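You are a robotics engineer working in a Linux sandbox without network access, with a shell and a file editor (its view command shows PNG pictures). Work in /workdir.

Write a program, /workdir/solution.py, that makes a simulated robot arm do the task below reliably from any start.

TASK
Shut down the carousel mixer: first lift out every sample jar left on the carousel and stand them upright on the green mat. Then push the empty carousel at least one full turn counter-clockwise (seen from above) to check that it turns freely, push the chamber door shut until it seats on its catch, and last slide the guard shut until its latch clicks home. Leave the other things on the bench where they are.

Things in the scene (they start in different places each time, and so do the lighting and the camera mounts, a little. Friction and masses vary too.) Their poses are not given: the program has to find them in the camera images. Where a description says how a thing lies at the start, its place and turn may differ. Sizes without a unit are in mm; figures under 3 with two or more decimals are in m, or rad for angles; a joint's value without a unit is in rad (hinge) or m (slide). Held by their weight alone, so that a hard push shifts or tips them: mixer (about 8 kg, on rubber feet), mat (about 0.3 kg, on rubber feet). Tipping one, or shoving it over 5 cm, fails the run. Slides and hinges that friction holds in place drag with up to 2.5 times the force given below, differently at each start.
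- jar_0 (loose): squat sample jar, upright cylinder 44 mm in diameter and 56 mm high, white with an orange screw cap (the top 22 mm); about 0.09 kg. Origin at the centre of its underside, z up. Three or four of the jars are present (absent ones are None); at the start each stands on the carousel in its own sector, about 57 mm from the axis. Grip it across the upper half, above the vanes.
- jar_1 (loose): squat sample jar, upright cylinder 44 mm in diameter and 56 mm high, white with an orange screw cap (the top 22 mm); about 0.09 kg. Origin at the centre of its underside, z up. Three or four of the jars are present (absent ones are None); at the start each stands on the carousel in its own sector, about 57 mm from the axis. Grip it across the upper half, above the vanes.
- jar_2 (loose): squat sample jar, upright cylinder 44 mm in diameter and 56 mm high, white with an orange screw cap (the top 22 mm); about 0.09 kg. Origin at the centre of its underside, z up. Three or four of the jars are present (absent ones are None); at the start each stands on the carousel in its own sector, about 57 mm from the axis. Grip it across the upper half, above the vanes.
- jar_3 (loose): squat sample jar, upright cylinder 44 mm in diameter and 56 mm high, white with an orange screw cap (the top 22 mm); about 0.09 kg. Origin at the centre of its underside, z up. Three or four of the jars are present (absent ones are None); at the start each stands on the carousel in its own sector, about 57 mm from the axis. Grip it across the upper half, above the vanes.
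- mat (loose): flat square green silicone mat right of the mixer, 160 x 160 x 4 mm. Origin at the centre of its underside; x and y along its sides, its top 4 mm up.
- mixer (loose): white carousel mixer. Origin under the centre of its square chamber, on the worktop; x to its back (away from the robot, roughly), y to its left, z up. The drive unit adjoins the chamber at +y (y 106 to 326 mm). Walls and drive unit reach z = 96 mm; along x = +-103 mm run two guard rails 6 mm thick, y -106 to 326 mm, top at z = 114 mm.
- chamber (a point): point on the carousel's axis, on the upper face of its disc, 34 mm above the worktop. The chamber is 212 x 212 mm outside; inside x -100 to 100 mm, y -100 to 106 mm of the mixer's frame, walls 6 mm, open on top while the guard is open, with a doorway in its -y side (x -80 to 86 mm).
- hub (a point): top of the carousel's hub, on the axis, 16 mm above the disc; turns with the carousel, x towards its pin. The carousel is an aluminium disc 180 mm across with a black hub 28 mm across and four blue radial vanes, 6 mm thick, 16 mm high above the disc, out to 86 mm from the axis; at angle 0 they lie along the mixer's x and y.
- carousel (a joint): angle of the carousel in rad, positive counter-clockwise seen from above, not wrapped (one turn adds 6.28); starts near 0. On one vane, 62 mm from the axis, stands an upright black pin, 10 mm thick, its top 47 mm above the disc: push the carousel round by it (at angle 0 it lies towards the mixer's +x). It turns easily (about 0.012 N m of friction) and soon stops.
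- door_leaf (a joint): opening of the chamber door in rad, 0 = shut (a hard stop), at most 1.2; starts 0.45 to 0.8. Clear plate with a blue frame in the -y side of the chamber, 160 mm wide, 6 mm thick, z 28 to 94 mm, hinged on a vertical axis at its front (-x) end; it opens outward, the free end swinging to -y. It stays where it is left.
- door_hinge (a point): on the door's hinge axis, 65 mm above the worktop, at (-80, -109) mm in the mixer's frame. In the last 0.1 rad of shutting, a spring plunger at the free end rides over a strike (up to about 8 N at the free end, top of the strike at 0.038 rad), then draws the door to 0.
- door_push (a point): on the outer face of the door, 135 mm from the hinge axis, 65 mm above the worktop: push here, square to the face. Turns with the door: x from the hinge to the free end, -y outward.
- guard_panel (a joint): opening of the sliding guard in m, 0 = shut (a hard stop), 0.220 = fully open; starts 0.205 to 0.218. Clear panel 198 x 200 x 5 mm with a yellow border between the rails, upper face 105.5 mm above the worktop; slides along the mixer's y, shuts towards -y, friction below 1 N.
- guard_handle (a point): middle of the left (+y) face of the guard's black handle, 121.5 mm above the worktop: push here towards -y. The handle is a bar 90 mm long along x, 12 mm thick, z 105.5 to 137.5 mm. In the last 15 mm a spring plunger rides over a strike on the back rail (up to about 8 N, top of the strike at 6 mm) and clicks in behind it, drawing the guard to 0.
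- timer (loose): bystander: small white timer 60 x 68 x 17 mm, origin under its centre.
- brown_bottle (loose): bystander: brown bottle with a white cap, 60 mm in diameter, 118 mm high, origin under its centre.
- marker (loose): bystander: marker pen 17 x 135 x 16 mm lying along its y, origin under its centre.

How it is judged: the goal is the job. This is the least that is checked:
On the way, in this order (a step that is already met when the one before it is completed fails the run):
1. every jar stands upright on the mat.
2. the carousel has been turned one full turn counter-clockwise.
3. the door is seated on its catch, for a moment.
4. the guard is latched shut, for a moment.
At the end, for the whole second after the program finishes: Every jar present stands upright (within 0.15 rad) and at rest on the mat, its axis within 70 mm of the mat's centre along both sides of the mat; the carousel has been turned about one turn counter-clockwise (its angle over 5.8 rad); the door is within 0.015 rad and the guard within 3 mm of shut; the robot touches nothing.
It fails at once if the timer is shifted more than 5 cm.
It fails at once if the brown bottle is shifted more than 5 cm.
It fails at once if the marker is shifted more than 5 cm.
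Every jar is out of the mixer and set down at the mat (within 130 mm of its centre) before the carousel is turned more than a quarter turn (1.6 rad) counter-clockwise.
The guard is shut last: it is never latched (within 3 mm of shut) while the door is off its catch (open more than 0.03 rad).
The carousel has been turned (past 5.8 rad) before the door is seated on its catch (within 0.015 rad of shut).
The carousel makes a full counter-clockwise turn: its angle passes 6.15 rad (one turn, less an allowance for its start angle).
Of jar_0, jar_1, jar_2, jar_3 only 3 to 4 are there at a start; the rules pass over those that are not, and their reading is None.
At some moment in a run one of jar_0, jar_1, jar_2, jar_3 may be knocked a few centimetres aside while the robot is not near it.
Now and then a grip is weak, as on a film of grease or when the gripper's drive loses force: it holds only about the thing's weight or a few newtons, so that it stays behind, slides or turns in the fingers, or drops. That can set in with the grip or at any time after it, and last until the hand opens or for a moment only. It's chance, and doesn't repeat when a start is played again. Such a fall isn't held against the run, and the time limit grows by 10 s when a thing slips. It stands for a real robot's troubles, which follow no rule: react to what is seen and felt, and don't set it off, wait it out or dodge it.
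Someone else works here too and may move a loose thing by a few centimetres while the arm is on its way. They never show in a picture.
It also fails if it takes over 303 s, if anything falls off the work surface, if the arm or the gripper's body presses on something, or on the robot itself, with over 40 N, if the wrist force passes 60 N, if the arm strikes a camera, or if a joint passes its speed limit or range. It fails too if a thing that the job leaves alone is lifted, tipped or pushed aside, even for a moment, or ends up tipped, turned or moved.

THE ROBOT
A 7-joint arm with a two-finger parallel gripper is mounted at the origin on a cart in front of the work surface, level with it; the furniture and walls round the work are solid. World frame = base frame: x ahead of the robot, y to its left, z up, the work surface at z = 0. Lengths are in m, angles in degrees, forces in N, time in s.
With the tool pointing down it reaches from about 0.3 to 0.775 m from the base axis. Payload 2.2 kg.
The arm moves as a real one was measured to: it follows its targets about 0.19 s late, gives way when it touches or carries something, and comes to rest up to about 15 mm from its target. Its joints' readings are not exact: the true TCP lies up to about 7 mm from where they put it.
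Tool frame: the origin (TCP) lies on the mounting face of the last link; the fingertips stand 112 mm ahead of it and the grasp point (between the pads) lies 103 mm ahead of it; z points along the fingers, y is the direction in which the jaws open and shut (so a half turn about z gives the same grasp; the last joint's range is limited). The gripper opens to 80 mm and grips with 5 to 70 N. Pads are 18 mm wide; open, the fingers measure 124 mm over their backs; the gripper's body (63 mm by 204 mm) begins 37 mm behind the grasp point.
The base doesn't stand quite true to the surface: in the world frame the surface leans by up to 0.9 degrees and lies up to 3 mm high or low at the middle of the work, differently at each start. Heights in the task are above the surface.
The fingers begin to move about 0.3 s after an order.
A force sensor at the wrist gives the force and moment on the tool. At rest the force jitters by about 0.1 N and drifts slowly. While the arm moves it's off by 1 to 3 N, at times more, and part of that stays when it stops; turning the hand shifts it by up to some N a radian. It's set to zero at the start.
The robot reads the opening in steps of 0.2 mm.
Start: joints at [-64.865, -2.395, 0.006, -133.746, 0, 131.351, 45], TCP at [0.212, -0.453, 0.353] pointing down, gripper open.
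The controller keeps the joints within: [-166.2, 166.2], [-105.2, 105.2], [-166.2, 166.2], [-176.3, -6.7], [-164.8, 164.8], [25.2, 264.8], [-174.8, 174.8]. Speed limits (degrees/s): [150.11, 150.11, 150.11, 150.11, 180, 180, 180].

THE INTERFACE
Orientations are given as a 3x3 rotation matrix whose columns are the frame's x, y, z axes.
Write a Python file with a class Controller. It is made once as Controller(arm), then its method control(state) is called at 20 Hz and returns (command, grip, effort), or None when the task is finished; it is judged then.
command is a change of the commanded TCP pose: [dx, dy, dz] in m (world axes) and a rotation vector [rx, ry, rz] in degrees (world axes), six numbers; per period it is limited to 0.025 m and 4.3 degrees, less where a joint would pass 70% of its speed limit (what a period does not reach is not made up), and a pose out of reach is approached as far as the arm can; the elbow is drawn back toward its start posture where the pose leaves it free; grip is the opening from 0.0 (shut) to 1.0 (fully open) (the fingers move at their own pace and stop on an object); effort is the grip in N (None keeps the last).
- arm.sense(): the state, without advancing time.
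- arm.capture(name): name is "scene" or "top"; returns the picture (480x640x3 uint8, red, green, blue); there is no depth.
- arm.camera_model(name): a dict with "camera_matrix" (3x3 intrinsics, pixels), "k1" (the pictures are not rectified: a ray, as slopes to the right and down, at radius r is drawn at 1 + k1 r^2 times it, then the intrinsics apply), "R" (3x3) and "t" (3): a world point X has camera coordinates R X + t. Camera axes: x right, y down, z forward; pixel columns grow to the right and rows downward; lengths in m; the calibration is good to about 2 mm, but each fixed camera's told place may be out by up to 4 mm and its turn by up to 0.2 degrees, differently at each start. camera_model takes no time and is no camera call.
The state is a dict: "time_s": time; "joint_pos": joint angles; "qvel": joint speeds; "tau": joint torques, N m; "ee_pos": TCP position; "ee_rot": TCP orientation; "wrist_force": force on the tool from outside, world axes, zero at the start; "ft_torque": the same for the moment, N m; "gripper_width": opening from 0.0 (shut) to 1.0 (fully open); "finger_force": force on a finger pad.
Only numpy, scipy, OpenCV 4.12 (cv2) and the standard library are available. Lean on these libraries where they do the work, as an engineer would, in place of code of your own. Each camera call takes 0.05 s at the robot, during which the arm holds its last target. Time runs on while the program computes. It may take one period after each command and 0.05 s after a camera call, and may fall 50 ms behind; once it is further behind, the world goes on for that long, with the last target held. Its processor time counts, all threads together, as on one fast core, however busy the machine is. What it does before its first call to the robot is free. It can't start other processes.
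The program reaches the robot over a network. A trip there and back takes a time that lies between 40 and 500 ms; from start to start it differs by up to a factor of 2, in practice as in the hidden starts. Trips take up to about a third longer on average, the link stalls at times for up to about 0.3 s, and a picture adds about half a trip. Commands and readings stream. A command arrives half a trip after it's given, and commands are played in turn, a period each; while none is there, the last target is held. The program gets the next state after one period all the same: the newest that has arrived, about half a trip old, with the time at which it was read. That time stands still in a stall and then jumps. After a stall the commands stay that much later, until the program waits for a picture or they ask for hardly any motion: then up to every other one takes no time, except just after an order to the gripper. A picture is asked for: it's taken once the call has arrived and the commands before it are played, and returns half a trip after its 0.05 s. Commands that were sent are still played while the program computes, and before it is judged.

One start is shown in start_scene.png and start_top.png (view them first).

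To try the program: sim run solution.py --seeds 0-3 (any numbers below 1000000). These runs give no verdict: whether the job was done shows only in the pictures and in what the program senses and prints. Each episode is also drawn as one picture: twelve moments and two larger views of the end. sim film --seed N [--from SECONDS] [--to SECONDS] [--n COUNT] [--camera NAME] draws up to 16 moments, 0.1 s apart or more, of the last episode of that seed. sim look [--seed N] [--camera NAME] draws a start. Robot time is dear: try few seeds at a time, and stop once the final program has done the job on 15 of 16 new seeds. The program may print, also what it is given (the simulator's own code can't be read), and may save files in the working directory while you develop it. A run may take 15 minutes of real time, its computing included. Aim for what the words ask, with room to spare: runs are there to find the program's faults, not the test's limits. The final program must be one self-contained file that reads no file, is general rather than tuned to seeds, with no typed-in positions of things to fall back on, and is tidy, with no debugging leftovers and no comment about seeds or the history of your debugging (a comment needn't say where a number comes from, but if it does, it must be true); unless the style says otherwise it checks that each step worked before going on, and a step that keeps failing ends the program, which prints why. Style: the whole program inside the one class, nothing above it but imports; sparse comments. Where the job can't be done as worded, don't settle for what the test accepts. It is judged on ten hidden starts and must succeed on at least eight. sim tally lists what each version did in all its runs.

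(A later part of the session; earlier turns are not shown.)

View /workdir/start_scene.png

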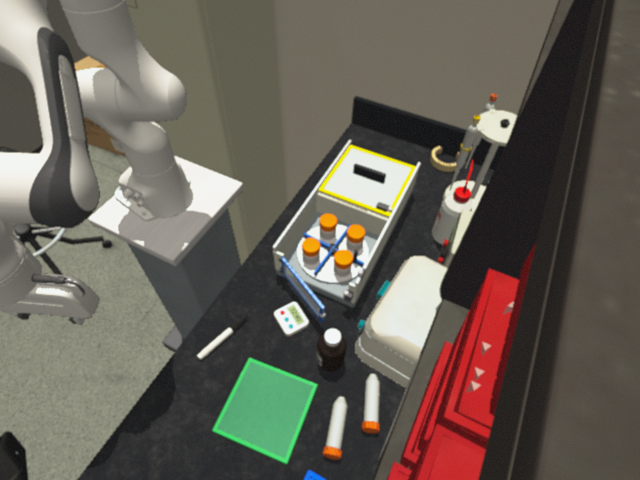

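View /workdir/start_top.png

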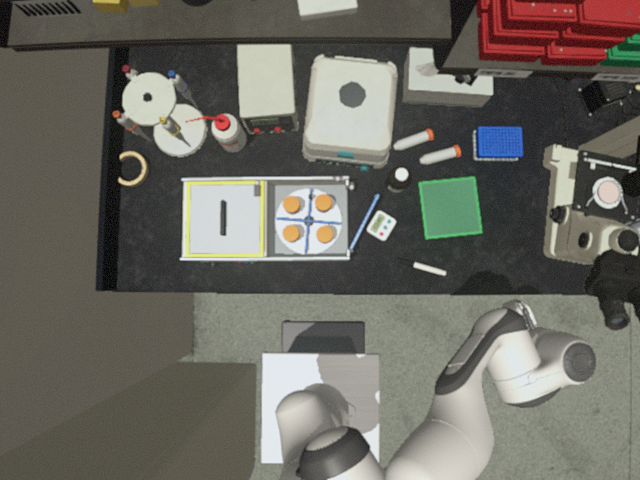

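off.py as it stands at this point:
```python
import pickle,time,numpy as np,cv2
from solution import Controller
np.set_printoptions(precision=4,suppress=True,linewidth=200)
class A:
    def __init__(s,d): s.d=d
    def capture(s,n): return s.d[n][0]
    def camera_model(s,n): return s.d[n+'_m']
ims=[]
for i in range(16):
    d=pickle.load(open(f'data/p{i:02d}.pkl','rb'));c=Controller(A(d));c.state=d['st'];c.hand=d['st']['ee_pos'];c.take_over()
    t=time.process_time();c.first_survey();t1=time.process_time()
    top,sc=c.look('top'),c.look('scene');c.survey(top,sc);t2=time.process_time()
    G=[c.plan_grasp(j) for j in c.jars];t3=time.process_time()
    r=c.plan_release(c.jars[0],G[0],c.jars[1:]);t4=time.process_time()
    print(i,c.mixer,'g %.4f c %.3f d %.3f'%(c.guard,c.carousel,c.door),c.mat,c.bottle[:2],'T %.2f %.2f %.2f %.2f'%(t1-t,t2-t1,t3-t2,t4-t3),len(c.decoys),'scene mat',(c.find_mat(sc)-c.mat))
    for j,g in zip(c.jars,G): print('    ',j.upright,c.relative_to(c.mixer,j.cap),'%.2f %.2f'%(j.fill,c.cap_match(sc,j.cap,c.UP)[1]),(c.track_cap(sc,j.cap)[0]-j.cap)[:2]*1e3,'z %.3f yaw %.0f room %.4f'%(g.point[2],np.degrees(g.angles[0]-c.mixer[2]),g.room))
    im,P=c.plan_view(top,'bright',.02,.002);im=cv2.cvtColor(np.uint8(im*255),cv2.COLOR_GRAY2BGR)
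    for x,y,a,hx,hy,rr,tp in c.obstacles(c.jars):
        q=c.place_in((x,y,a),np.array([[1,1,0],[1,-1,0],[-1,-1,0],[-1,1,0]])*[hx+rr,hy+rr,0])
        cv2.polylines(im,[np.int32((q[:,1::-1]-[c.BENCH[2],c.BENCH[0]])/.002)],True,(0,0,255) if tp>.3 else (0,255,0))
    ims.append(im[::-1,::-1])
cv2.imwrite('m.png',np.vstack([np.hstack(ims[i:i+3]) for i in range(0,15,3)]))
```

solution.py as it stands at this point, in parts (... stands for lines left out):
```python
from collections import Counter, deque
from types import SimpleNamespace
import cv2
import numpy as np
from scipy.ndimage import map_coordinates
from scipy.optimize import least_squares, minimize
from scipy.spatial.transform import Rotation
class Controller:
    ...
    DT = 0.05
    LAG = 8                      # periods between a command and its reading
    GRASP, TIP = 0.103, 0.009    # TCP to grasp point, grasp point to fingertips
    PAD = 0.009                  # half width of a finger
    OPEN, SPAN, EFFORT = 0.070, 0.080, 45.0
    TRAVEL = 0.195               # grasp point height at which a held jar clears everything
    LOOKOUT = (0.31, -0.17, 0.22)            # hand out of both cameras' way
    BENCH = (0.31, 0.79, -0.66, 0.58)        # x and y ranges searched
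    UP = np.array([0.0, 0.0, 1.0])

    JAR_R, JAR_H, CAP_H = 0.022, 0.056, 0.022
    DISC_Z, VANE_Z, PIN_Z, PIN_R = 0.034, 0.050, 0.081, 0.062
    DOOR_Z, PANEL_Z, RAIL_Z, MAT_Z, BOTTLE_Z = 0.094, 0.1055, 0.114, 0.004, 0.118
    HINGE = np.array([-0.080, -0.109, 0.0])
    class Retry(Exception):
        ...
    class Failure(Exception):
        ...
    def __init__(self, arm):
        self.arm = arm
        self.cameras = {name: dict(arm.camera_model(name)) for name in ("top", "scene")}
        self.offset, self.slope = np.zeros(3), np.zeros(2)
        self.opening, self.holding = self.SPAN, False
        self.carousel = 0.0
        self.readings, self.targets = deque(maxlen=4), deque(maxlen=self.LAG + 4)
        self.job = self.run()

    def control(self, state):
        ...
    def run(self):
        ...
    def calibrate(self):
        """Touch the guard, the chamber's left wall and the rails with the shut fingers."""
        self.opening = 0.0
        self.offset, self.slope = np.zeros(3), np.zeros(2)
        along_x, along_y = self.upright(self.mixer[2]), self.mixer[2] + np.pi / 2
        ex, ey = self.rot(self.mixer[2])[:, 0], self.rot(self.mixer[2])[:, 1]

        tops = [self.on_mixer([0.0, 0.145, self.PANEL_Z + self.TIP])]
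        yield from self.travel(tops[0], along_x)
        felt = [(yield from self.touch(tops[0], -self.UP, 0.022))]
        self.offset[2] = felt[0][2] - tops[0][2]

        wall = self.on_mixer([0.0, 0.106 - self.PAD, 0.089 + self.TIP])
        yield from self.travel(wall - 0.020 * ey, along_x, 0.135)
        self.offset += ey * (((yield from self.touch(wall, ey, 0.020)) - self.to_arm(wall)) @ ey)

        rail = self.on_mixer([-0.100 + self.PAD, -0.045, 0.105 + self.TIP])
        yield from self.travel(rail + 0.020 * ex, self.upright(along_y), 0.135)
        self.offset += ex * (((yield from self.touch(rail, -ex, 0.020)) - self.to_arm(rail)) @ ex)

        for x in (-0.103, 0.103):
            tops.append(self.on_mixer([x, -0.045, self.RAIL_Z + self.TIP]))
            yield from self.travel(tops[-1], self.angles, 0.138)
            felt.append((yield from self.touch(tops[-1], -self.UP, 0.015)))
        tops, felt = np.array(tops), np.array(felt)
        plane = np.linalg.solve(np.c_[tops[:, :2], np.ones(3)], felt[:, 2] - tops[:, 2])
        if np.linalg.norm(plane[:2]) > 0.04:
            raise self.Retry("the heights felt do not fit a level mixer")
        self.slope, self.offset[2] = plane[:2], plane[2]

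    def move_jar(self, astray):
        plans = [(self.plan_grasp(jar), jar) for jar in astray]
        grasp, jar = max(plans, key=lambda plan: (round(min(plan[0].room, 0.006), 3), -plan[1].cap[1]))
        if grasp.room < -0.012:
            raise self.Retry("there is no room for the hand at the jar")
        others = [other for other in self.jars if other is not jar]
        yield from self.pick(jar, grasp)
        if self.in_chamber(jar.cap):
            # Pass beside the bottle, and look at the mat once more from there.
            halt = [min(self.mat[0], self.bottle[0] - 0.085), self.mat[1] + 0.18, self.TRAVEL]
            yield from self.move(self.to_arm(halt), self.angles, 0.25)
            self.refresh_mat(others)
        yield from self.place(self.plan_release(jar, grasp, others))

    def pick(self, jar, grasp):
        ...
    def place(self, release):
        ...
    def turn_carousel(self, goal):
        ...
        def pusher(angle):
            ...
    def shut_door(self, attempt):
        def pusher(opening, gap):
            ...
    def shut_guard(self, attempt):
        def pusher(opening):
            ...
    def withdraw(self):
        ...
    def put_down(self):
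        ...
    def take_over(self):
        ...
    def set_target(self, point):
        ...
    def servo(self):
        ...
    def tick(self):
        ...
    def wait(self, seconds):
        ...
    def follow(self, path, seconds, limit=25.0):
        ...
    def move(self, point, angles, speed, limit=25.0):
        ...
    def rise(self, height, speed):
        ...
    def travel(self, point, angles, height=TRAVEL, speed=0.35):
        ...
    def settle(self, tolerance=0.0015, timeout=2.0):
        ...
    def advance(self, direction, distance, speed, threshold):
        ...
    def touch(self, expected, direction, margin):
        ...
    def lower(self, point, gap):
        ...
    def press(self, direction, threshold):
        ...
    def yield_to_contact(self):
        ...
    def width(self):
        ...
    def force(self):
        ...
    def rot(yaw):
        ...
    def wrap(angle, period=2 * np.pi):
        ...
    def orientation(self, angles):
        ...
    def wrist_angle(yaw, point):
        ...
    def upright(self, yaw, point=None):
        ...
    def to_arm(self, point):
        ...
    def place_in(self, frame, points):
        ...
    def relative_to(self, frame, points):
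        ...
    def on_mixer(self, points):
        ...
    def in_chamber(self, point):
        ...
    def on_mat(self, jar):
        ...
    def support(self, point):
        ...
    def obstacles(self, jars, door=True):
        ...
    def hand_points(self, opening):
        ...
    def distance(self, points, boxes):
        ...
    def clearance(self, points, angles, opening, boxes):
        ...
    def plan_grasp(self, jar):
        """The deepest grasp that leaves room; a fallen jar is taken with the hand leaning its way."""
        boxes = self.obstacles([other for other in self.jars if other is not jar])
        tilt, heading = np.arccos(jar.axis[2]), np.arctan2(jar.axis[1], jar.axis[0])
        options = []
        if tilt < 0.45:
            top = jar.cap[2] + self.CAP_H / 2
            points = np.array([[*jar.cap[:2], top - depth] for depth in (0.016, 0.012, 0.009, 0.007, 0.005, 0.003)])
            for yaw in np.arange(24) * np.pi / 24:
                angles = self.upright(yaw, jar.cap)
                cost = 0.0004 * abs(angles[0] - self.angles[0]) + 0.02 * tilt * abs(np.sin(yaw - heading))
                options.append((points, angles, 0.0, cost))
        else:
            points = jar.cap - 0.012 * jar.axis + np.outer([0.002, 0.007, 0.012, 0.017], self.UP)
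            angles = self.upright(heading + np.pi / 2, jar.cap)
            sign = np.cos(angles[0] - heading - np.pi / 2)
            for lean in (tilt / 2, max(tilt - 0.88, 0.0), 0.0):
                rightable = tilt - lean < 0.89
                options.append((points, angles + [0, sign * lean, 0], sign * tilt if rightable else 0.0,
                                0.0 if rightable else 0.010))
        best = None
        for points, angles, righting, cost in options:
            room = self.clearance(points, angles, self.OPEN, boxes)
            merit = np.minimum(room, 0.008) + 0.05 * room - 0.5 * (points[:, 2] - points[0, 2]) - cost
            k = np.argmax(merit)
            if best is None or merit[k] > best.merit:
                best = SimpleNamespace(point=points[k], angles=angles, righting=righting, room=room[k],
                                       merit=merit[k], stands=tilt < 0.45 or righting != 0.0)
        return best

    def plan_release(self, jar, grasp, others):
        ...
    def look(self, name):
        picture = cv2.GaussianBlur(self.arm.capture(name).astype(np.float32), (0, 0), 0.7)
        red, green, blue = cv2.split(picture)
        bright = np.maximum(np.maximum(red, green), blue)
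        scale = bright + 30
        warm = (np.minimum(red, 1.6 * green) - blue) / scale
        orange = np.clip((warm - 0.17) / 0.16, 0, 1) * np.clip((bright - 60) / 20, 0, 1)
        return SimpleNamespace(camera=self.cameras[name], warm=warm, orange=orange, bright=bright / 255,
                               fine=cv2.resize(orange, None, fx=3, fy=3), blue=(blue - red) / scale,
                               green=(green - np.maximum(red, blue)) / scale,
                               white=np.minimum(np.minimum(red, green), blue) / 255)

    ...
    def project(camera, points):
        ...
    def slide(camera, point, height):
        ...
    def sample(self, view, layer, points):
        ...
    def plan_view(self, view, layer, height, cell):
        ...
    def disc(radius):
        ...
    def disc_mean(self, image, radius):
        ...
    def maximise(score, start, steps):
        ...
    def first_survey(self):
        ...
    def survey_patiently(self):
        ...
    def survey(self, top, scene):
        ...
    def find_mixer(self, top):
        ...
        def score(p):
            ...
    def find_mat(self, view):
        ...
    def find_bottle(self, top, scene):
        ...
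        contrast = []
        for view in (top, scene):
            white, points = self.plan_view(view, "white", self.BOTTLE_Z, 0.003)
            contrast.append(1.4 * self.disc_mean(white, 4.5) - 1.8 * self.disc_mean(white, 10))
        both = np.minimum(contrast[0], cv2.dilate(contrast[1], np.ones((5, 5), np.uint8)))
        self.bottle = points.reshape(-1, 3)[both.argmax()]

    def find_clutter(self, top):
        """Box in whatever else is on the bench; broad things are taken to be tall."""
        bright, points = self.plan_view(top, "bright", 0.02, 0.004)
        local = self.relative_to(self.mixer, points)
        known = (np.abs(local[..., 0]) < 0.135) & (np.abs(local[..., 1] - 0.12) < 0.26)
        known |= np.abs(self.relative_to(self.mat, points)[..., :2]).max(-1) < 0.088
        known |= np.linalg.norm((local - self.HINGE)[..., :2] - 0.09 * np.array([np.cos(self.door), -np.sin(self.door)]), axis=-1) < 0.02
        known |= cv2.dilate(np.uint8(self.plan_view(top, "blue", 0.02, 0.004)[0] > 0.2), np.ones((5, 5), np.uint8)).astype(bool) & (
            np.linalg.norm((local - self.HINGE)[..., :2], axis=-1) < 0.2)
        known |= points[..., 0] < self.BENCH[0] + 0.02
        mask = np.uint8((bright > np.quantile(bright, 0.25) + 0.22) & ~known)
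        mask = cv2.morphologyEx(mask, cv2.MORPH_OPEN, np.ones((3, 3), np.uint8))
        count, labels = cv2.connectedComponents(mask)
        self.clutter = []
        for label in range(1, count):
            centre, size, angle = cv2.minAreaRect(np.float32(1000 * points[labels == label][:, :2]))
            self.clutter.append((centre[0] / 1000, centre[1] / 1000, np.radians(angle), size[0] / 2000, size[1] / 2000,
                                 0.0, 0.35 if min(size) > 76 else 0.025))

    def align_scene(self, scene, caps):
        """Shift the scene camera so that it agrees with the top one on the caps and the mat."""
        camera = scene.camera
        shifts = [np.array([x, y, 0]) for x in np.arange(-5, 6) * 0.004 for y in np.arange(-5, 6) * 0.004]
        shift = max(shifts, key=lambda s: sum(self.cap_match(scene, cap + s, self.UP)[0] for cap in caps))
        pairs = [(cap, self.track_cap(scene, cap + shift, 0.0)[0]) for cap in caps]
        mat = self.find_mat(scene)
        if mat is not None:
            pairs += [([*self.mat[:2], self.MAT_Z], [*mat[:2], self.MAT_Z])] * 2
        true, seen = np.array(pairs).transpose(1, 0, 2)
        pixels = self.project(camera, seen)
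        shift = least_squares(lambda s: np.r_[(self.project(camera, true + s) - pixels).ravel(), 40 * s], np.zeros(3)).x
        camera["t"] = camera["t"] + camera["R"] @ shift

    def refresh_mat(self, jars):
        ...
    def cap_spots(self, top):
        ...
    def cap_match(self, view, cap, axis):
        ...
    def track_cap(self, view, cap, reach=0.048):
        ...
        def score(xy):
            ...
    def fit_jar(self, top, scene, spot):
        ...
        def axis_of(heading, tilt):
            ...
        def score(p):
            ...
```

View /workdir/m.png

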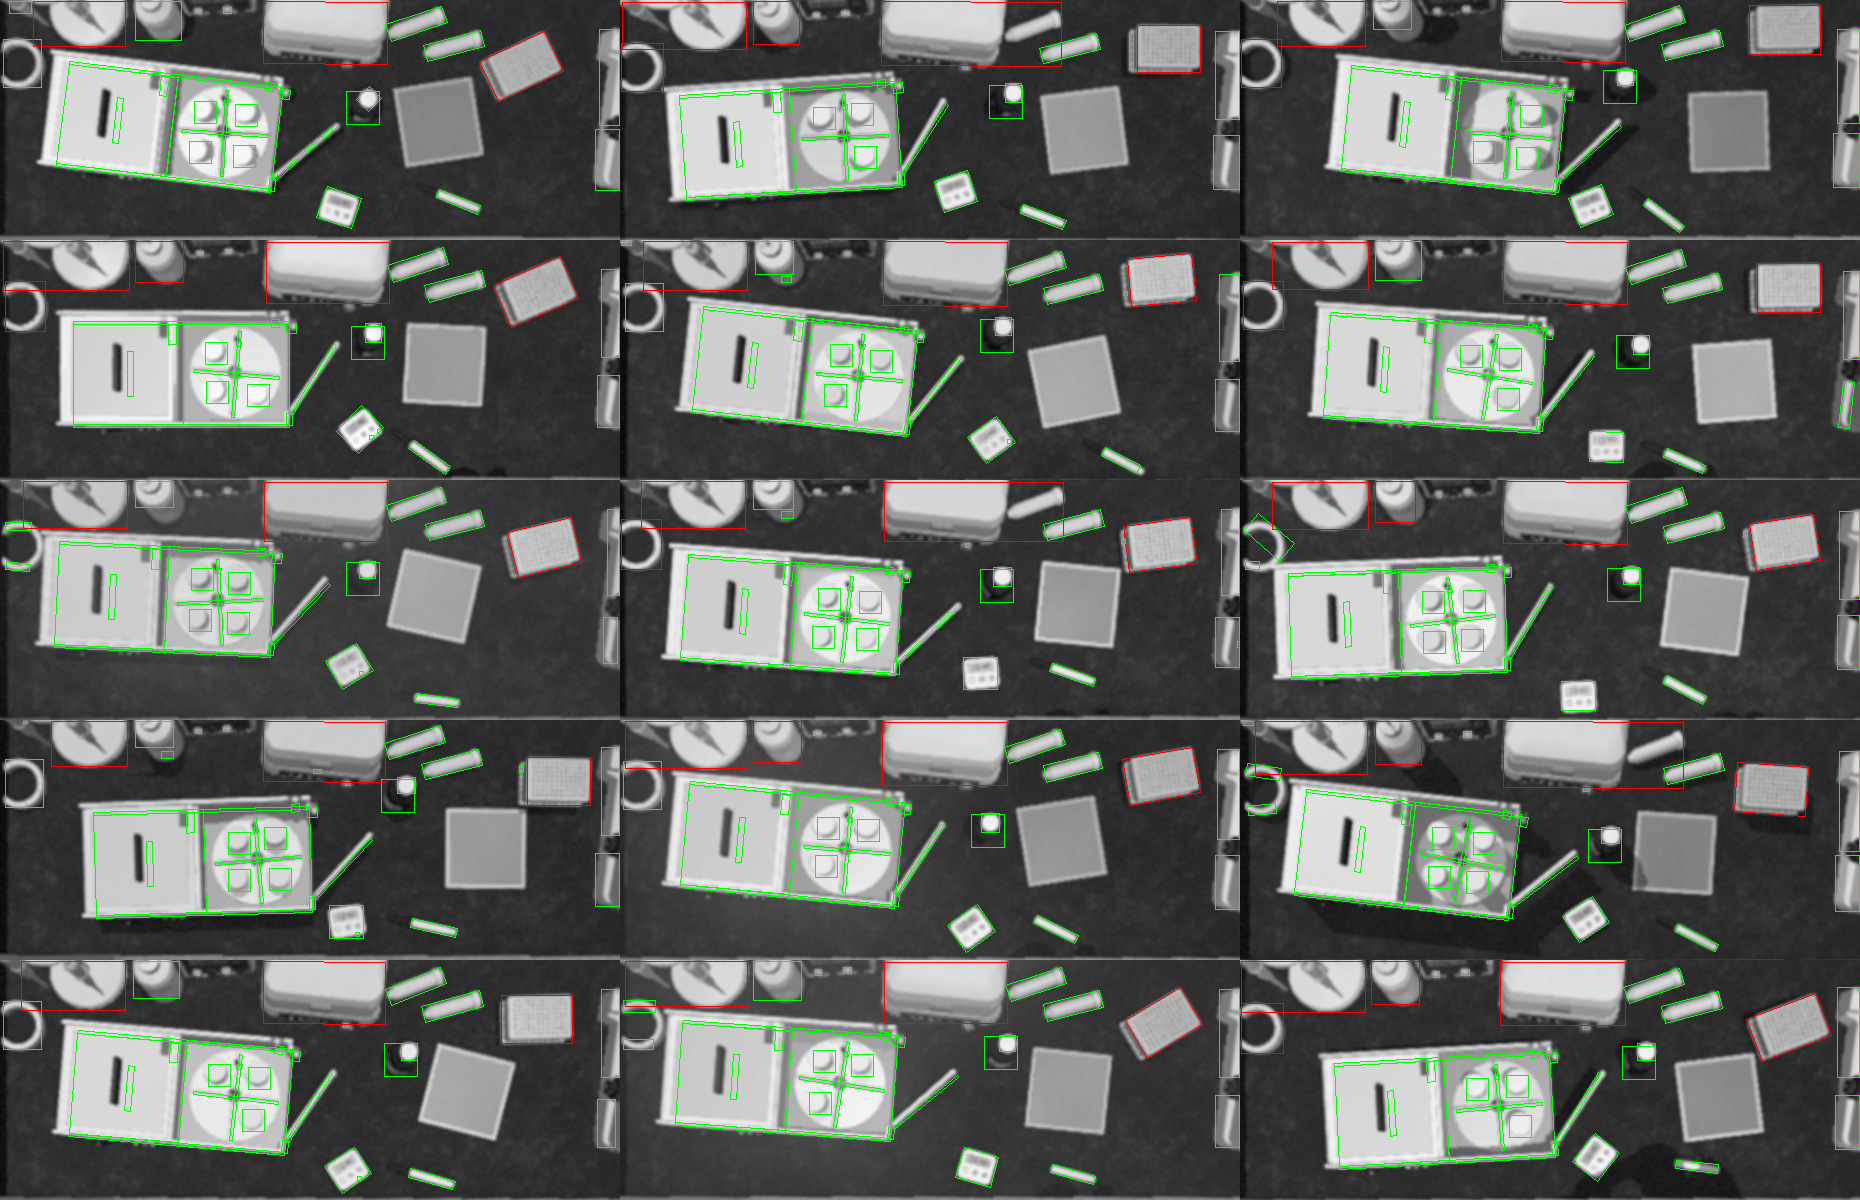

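```bash
cd /workdir; python3 - <<'E'
s=open('solution.py').read()
a=s.index('    def find_clutter');b=s.index('    def align_scene')
s=s[:a]+'''    def find_clutter(self, top):
        """Box in whatever else is on the bench; broad things are taken to be tall."""
        bright, points = self.plan_view(top, "bright", 0.02, 0.004)
        local = self.relative_to(self.mixer, points)
        known = (np.abs(local[..., 0]) < 0.135) & (np.abs(local[..., 1] - 0.12) < 0.26)
        known |= np.abs(self.relative_to(self.mat, points)[..., :2]).max(-1) < 0.088
        known |= points[..., 0] < self.BENCH[0] + 0.02
        mask = np.uint8((bright > np.quantile(bright, 0.25) + 0.22) & ~known)
        self.clutter = []
        for radius, height in ((1.5, 0.025), (9.5, 0.35)):
            count, labels = cv2.connectedComponents(cv2.morphologyEx(mask, cv2.MORPH_OPEN, np.uint8(self.disc(radius))))
            for label in range(1, count):
                (x, y), (length, width), angle = cv2.minAreaRect(np.float32(points[labels == label][:, :2]))
                self.clutter.append((x, y, np.radians(angle), length / 2, width / 2, 0.0, height))

'''+s[b:]
s=s.replace('''(0, 0), 0.7)
        red, green''','''(0, 0), 0.7)
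        if name not in self.balance:
            pixels = picture[::3, ::3].reshape(-1, 3)
            pale = pixels[(pixels.min(1) > 140) & (pixels.max(1) < 250)]
            self.balance[name] = np.median(pale.mean(1, keepdims=True) / pale, axis=0)
        picture *= self.balance[name]
        red, green''')
s=s.replace("        self.offset, self.slope = np.zeros(3), np.zeros(2)\n        self.opening, self.holding","        self.balance = {}\n        self.offset, self.slope = np.zeros(3), np.zeros(2)\n        self.opening, self.holding")
s=s.replace("(warm - 0.17) / 0.16","(warm - 0.14) / 0.14")
s=s.replace("-0.66, 0.58","-0.74, 0.58").replace("0.5 * (points[:, 2] - points[0, 2])","0.3 * (points[:, 2] - points[0, 2])")
s=s.replace("key=lambda plan: (round(min(plan[0].room, 0.006), 3), -plan[1].cap[1]))","key=lambda plan: plan[0].merit)")
open('solution.py','w').write(s)
E
OMP_NUM_THREADS=1 python3 off.py | cut -c1-150 | awk '/^[0-9]/{print;n=0;next} n++<1'
cat > wrap.txt <<'E'


import pickle, os, time
Base = Controller
np.set_printoptions(precision=4, suppress=True, linewidth=200)
class Controller(Base):
    def __init__(s, arm):
        s.T=[]; s.pics=[]; s.ev=[]
        cap=arm.capture
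        class A:
            def camera_model(_,n): return arm.camera_model(n)
            def capture(_,n):
                im=cap(n); s.pics.append((s.state['time_s'],n,im)); return im
        Base.__init__(s, A()); s.raw={n:arm.camera_model(n) for n in ('top','scene')}
    def p(s,*a): s.ev.append(' '.join(['%.1f'%s.state['time_s']]+[str(x) for x in a]))
    def control(s, st):
        try: r=Base.control(s, st)
        except Exception:
            import traceback; print(traceback.format_exc()); r=None
        s.T.append(np.r_[st['time_s'],s.point,s.hand,st['wrist_force'],s.width(),st['finger_force'],s.trim,s.angles,np.degrees(Rotation.from_matrix(st['ee_rot']@s.orientation(s.angles).T).as_rotvec()),st['joint_pos'],s.holding,s.to_arm([*s.hand[:2],0])[2]])
        if r is None:
            os.makedirs('/workdir/logs',exist_ok=True)
            n='/workdir/logs/%03d'%len([f for f in os.listdir('/workdir/logs') if f.endswith('pkl')])
            while os.path.exists(n+'.pkl'): n+='b'
            pickle.dump(dict(T=np.array(s.T),pics=s.pics,raw=s.raw,mixer=s.mixer,offset=s.offset,slope=s.slope),open(n+'.pkl','wb'))
            open(n+'.txt','w').write('\n'.join(s.ev)+'\n'); print(n, s.ev[-1])
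        return r
    def survey(s,*a):
        r=Base.survey(s,*a)
        s.p('SURVEY',r,s.mixer,'g %.4f c %.3f d %.3f'%(s.guard,s.carousel,s.door),'mat',s.mat,'b',s.bottle[:2],' | '.join(('C' if s.in_chamber(j.cap) else 'M')+str(np.round(1e3*s.relative_to(s.mixer if s.in_chamber(j.cap) else s.mat,j.cap)).astype(int))+'%.2f'%j.fill+('' if j.upright else ' AX'+str(j.axis)) for j in s.jars)); return r
    def touch(s,e,d,m):
        r=yield from Base.touch(s,e,d,m); s.p('touch',d.round(1),(r-e)*1e3); return r
    def calibrate(s):
        yield from Base.calibrate(s); s.p('cal',s.offset+[0,0,s.slope@s.mixer[:2]],s.slope)
    def advance(s,d,*a):
        f=s.force(); r=yield from Base.advance(s,d,*a); s.p('  adv',d.round(1),r,'at',s.relative_to(s.mixer,s.hand-s.to_arm([*s.hand[:2],0])+[*s.hand[:2],0])*1e3,'dF',(s.force()-f).round(1)); return r
    def pick(s,j,g):
        s.p('pick',g.point,np.degrees(g.angles).round(),'room %.4f'%g.room); yield from Base.pick(s,j,g); s.p('lifted w %.4f f %.1f'%(s.width(),s.state['finger_force']))
    def place(s,r):
        s.p('place',s.relative_to(s.mat,r.point),np.degrees(r.angles).round(),'room %.4f'%r.room); yield from Base.place(s,r)
    def track_cap(s,v,c,reach=0.048):
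        r=Base.track_cap(s,v,c,reach)
        if reach: s.p('  track',((r[0]-c)[:2]*1e3).round(1),'%.2f'%r[1])
        return r
E
cat solution.py wrap.txt > dev.py; sim run dev.py --seeds 0; cat logs/000.txt
```

```text
0 [ 0.5224  0.1303 -0.1226] g 0.2150 c 0.064 d 0.734 [ 0.5468 -0.302   0.1566] [ 0.571 -0.146] T 0.85 0.30 0.21 0.06 2 scene mat [ 0.0002 -0.0002 -0.0
     True [0.037 0.044 0.079] 0.94 0.97 [-0.8892  0.1003] z 0.085 yaw -135 room 0.0100
1 [0.5145 0.1284 0.0632] g 0.2158 c -0.031 d 0.630 [ 0.5303 -0.3537  0.127 ] [ 0.586 -0.194] T 0.79 0.34 0.15 0.05 6 scene mat [ 0.0001 -0.0001  0.000
     True [0.0407 0.04   0.079 ] 0.95 0.97 [-0.0138  0.0887] z 0.085 yaw -131 room 0.0100
2 [ 0.5186  0.0431 -0.1062] g 0.2086 c 0.021 d 0.738 [ 0.5281 -0.4032  0.0328] [ 0.616 -0.182] T 0.62 0.28 0.15 0.06 2 scene mat [0.0013 0.     0.0029
     True [-0.0388  0.0444  0.079 ] 0.94 0.97 [-1.6314  1.2551] z 0.081 yaw -136 room 0.0080
3 [ 0.521   0.1065 -0.0017] g 0.2119 c -0.080 d 0.566 [ 0.5413 -0.3137 -0.054 ] [ 0.583 -0.158] T 0.55 0.24 0.14 0.06 3 scene mat [ 0.0003 -0.0002  0.
     True [0.0409 0.0397 0.079 ] 0.92 0.97 [-0.9194  1.3007] z 0.085 yaw -127 room 0.0100
4 [ 0.5149  0.1007 -0.1107] g 0.2154 c 0.026 d 0.550 [ 0.5067 -0.3337  0.1974] [ 0.598 -0.176] T 0.64 0.25 0.16 0.06 6 scene mat [ 0.0009 -0.      0.0
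     True [ 0.037  -0.0399  0.079 ] 0.91 0.92 [-0.171  -0.7344] z 0.085 yaw -61 room 0.0080
5 [ 0.5163  0.0799 -0.0695] g 0.2102 c -0.086 d 0.610 [ 0.5078 -0.4145  0.0713] [ 0.565 -0.209] T 0.94 0.56 0.15 0.06 5 scene mat [ 0.0017 -0.      0.
     True [-0.0435 -0.0398  0.079 ] 0.90 0.91 [-1.6619 -1.2024] z 0.074 yaw -94 room 0.0168
6 [ 0.5456  0.1399 -0.0478] g 0.2151 c 0.097 d 0.706 [ 0.5581 -0.2923 -0.2268] [ 0.592 -0.146] T 1.28 0.88 0.20 0.05 4 scene mat [-0.0002 -0.0001  0.0
     True [-0.038   0.0366  0.079 ] 0.91 0.96 [-0.5065  0.9572] z 0.081 yaw -140 room 0.0080
7 [ 0.5116  0.126  -0.0738] g 0.2063 c -0.038 d 0.750 [ 0.5416 -0.3405 -0.0959] [ 0.577 -0.176] T 1.82 1.42 0.23 0.07 4 scene mat [-0.0003 -0.0001 -0.
     True [ 0.0363 -0.0446  0.079 ] 0.90 0.93 [ 0.1821 -0.7242] z 0.074 yaw -71 room 0.0049
8 [0.508  0.1541 0.0328] g 0.2114 c 0.078 d 0.566 [ 0.5274 -0.3543 -0.1283] [ 0.58  -0.191] T 0.60 0.26 0.20 0.06 7 scene mat [ 0.0002  0.0002 -0.0014
     True [-0.0387 -0.0377  0.079 ] 0.91 0.95 [ 1.1052 -1.0535] z 0.081 yaw -137 room 0.0080
9 [0.5088 0.0633 0.0294] g 0.2161 c 0.047 d 0.794 [ 0.534 -0.397  0.   ] [ 0.637 -0.218] T 0.64 0.26 0.23 0.06 4 scene mat [-0.001  0.     0.   ]
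     True [-0.0387 -0.0423  0.079 ] 0.91 0.95 [ 0.4984 -0.3784] z 0.081 yaw -137 room 0.0080
10 [ 0.5296  0.1256 -0.0962] g 0.2146 c 0.010 d 0.482 [ 0.5481 -0.3075  0.1651] [ 0.565 -0.152] T 0.58 0.26 0.14 0.05 5 scene mat [ 0.0005 -0.0001 -0.
     True [0.039  0.0417 0.079 ] 0.91 0.96 [-0.2638  0.3254] z 0.085 yaw -129 room 0.0100
11 [ 0.5072  0.135  -0.116 ] g 0.2055 c -0.067 d 0.802 [ 0.5248 -0.2939 -0.0624] [ 0.538 -0.152] T 0.70 0.26 0.21 0.06 4 scene mat [ 0.0001  0.     -0
     True [0.0413 0.043  0.079 ] 0.97 0.97 [ 0.0996 -0.3955] z 0.085 yaw -128 room 0.0090
12 [ 0.5147  0.1082 -0.0867] g 0.2140 c -0.027 d 0.486 [ 0.527  -0.3585 -0.251 ] [ 0.589 -0.221] T 1.46 1.09 0.15 0.06 4 scene mat [-0.0006  0.0002  0
     True [ 0.0427 -0.0435  0.079 ] 0.90 0.93 [ 0.6462 -0.0161] z 0.085 yaw -55 room 0.0080
13 [ 0.5406  0.1364 -0.0724] g 0.2141 c -0.079 d 0.818 [ 0.5285 -0.3213 -0.1049] [ 0.607 -0.185] T 1.14 0.82 0.14 0.05 4 scene mat [ 0.0005  0.0001 -0
     True [ 0.041  -0.0379  0.079 ] 0.90 0.97 [-0.3406 -0.4838] z 0.085 yaw -56 room 0.0080
14 [0.4948 0.0609 0.0549] g 0.2150 c 0.027 d 0.602 [ 0.5158 -0.3838  0.1297] [ 0.583 -0.218] T 0.58 0.25 0.14 0.05 5 scene mat [ 0.0001 -0.0001 -0.005
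     True [0.0378 0.0421 0.079 ] 0.95 0.96 [-0.1013  0.9729] z 0.085 yaw -138 room 0.0091
15 [ 0.519   0.1167 -0.114 ] g 0.2151 c 0.017 d 0.534 [ 0.5269 -0.3583  0.1419] [ 0.628 -0.224] T 1.14 0.83 0.15 0.05 4 scene mat [ 0.0006 -0.0002 -0.
     True [0.0434 0.0417 0.079 ] 0.90 0.96 [-1.0562  1.2876] z 0.085 yaw -128 room 0.0094
seed 0: ran (221.22 s, 2.52 s of it while the program computed)
  peaks (forces smoothed over 0.04 s; joint_speed as a share of its limit): {'wrist_N': 21.97, 'joint_speed': 0.52}; upsets: ['jar_0 knocked at 44.5 s']
  printed:
    122 s, turning the carousel: the hand met unexpected resistance
    200 s, shutting the door: the stop was not felt
    216 s, shutting the door: the stop was not felt
    Stopped: shutting the door has not worked in 3 attempts
    /workdir/logs/000 219.3 SURVEY True [ 0.5102  0.0215 -0.1193] g 0.1248 c 6.744 d 0.782 mat [ 0.5468 -0.3019  0.1543] b [ 0.574 -0.149] M[ 53 -12  49]0.99 | M[41 35 49]0.99 | M[-33  38  49]0.98 | M[-32 -35  49]0.98
seed 0 drawn, picture: /workdir/pics/film_19_0.png
1 run
0.0 SURVEY True [ 0.5224  0.1303 -0.1226] g 0.2150 c 0.064 d 0.734 mat [ 0.5468 -0.302   0.1566] b [ 0.571 -0.146] C[37 44 79]0.94 | C[-43  43  79]0.94 | C[ 42 -39  79]0.94 | C[-40 -45  79]0.93
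6.0   adv [-0. -0. -1.] True at [  2.546  146.4964 123.776 ] dF [-2.1 -1.3  5.8]
6.7 touch [-0. -0. -1.] [2.7099 1.1738 9.276 ]
11.3   adv [0.1 1.  0. ] True at [ 1.3051 96.9084 97.3561] dF [-2.  -4.   1.6]
12.0 touch [0.1 1.  0. ] [ 1.2841 -0.2506  8.6321]
17.4   adv [-1.   0.1 -0. ] True at [-89.657  -43.569  110.4075] dF [ 4.2  0.  -4.3]
18.1 touch [-1.   0.1 -0. ] [1.4967 1.165  5.6835]
21.8   adv [-0. -0. -1.] True at [-106.1554  -46.3886  120.4219] dF [-5.9 -1.5 12.2]
22.5 touch [-0. -0. -1.] [-1.9799 -1.2474  6.6979]
26.6   adv [-0. -0. -1.] True at [101.1746 -45.5642 121.4846] dF [-1.8 -0.4  4.4]
27.3 touch [-0. -0. -1.] [-0.559  -0.5919  7.7606]
27.3 cal [ 0.0013 -0.0003  0.0077] [0.0064 0.0101]
30.0 SURVEY True [ 0.5225  0.1302 -0.122 ] g 0.2173 c 0.062 d 0.814 mat [ 0.547  -0.3021  0.1566] b [ 0.571 -0.146] C[37 44 79]0.94 | C[ 42 -39  79]0.94 | C[-43  43  79]0.94 | C[-40 -45  79]0.93
30.0 pick [0.4769 0.0909 0.074 ] [-98.   0.   0.] room 0.0106
32.5   track [ 0.5 -1.5] 0.91
35.7   adv [-0. -0. -1.] False at [-40.4812 -44.5968  77.6787] dF [ 0.1 -0.  -0. ]
39.1 lifted w 0.0430 f 45.0
40.4 place [-0.036  0.036  0.044] [-66.   0.   0.] room 0.0423
45.2   adv [-0. -0. -1.] True at [  34.4285 -401.1972   45.4097] dF [-0.9  0.6  4.1]
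48.9 SURVEY True [ 0.5228  0.1303 -0.121 ] g 0.2172 c 0.124 d 0.742 mat [ 0.5467 -0.3022  0.1578] b [ 0.571 -0.146] M[-33  38  49]0.98 | C[21 46 79]0.93 | C[ 43 -38  79]0.93 | C[-45  42  79]0.92
48.9 pick [0.4834 0.1773 0.081 ] [-60.   0.   0.] room 0.0080
51.5   track [-0.1 -0.3] 0.97
54.5   adv [-0. -0. -1.] False at [-42.3637  42.604   83.4828] dF [-0.2  0.1 -0. ]
57.5 lifted w 0.0430 f 45.0
59.1   track [0.5 0.3] 0.99
59.1 place [-0.036 -0.036  0.051] [24.  0.  0.] room 0.0261
64.6   adv [-0. -0. -1.] True at [  53.1563 -471.3791   52.3391] dF [-0.8  0.5  4.5]
68.5 SURVEY True [ 0.5228  0.1303 -0.1209] g 0.2172 c 0.124 d 0.814 mat [ 0.5469 -0.3019  0.1556] b [ 0.571 -0.146] M[-33  38  49]0.98 | M[-32 -35  49]0.98 | C[21 45 79]0.93 | C[ 43 -38  79]0.93
68.5 pick [0.5493 0.1729 0.081 ] [15.  0.  0.] room 0.0080
71.0   track [-0.1  1.5] 0.97
74.0   adv [-0. -0. -1.] False at [23.7352 46.3253 84.2374] dF [ 0.3  0.4 -0.1]
77.0 lifted w 0.0430 f 44.9
78.7   track [0.2 0.8] 0.99
78.7   track [0.3 1. ] 0.99
78.7 place [0.036 0.036 0.051] [-36.   0.   0.] room 0.0119
83.9   adv [-0. -0. -1.] True at [ 104.0011 -382.4983   51.474 ] dF [-0.8  1.1  5.9]
87.8 SURVEY True [ 0.5228  0.1303 -0.1208] g 0.2172 c 0.124 d 0.818 mat [ 0.5468 -0.302   0.1566] b [ 0.571 -0.146] M[41 36 49]0.99 | M[-33  38  49]0.98 | M[-32 -35  49]0.98 | C[ 43 -38  79]0.93
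87.8 pick [0.5607 0.0876 0.074 ] [-90.   0.   0.] room 0.0057
90.3   track [ 0.1 -2.2] 0.89
95.5   adv [-0. -0. -1.] False at [ 41.8576 -38.0801  79.1562] dF [ 0.   0.  -0.2]
98.3 lifted w 0.0430 f 45.0
99.6   track [-0.8  0.7] 0.99
99.6   track [-0.2  0.3] 0.99
99.6   track [0.4 1. ] 0.99
99.6 place [ 0.048 -0.012  0.044] [-126.    0.    0.] room 0.0006
105.0   adv [-0. -0. -1.] True at [ 127.0304 -425.2873   44.3959] dF [-0.8  0.   3.7]
109.1 SURVEY True [ 0.5228  0.1303 -0.1211] g 0.2172 c 0.124 d 0.730 mat [ 0.5467 -0.3022  0.1566] b [ 0.571 -0.146] M[41 35 49]0.99 | M[ 53 -12  49]0.99 | M[-33  38  49]0.98 | M[-32 -35  49]0.98
114.5   adv [-0. -0. -1.] False at [ 55.9293 -25.9228  78.4525] dF [ 0.   0.1 -0.3]
125.3 SURVEY True [ 0.5225  0.1304 -0.1221] g 0.2171 c 2.904 d 0.814 mat [ 0.5467 -0.302   0.1566] b [ 0.571 -0.146] M[ 53 -12  49]0.99 | M[41 35 49]0.99 | M[-33  38  49]0.98 | M[-32 -35  49]0.98
131.1   adv [-0. -0. -1.] False at [-44.4439  43.7457  78.9887] dF [-0.2  0.3 -0. ]
143.2 SURVEY True [ 0.5228  0.1303 -0.1213] g 0.2172 c 6.147 d 0.758 mat [ 0.5466 -0.3019  0.1566] b [ 0.571 -0.146] M[41 35 49]0.99 | M[ 53 -12  49]0.99 | M[-33  38  49]0.98 | M[-32 -35  49]0.98
147.7   adv [-0. -0. -1.] False at [ 48.097  -39.0288  82.7821] dF [ 0.1 -0.1  0.5]
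154.8 SURVEY True [ 0.5227  0.1304 -0.1215] g 0.2171 c 6.744 d 0.758 mat [ 0.5466 -0.3019  0.155 ] b [ 0.571 -0.146] M[ 53 -12  49]0.99 | M[41 35 49]0.99 | M[-33  38  49]0.98 | M[-32 -35  49]0.98
160.1   adv [-0. -0. -1.] False at [  -9.8282 -223.5481   85.5522] dF [-0.1  0.  -0.2]
165.2   adv [0.1 1.  0. ] True at [  47.1347 -140.2365   84.6506] dF [ -2.8 -14.9   0.2]
169.3 SURVEY True [ 0.5227  0.1304 -0.1213] g 0.2173 c 6.744 d 0.018 mat [ 0.5468 -0.3019  0.155 ] b [ 0.571 -0.146] M[41 35 49]0.99 | M[ 53 -12  49]0.99 | M[-33  37  49]0.98 | M[-32 -35  49]0.98
175.3   adv [-0. -0. -1.] False at [  2.1594 252.3685 127.5813] dF [ 0.  -0.1 -0.3]
182.4   adv [-0.1 -1.  -0. ] True at [ -1.0119  27.9152 128.3148] dF [-0.6 14.4  1. ]
186.5 SURVEY True [ 0.5103  0.0215 -0.1187] g 0.1248 c 6.744 d 0.766 mat [ 0.5468 -0.302   0.1574] b [ 0.574 -0.149] M[ 53 -12  49]0.99 | M[41 35 49]0.99 | M[-33  38  49]0.98 | M[-32 -35  49]0.98
192.3   adv [-0. -0. -1.] False at [ -10.9172 -224.0141   85.2762] dF [-0.1  0.3 -0.2]
199.8   adv [0.1 1.  0. ] False at [ 47.9375 -60.4031  82.7713] dF [-0.1  0.2  0.1]
203.2 SURVEY True [ 0.5102  0.0215 -0.1195] g 0.1249 c 6.744 d 0.786 mat [ 0.5468 -0.3019  0.155 ] b [ 0.574 -0.149] M[41 35 49]0.99 | M[ 53 -12  49]0.99 | M[-33  38  49]0.98 | M[-32 -35  49]0.98
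208.3   adv [-0. -0. -1.] False at [ -13.8157 -225.42     85.2895] dF [ 0.2  0.1 -0.2]
215.8   adv [0.1 1.  0. ] False at [ 47.7623 -58.2445  82.4158] dF [-0.1  0.3  0.3]
219.3 SURVEY True [ 0.5102  0.0215 -0.1193] g 0.1248 c 6.744 d 0.782 mat [ 0.5468 -0.3019  0.1543] b [ 0.574 -0.149] M[ 53 -12  49]0.99 | M[41 35 49]0.99 | M[-33  38  49]0.98 | M[-32 -35  49]0.98
```

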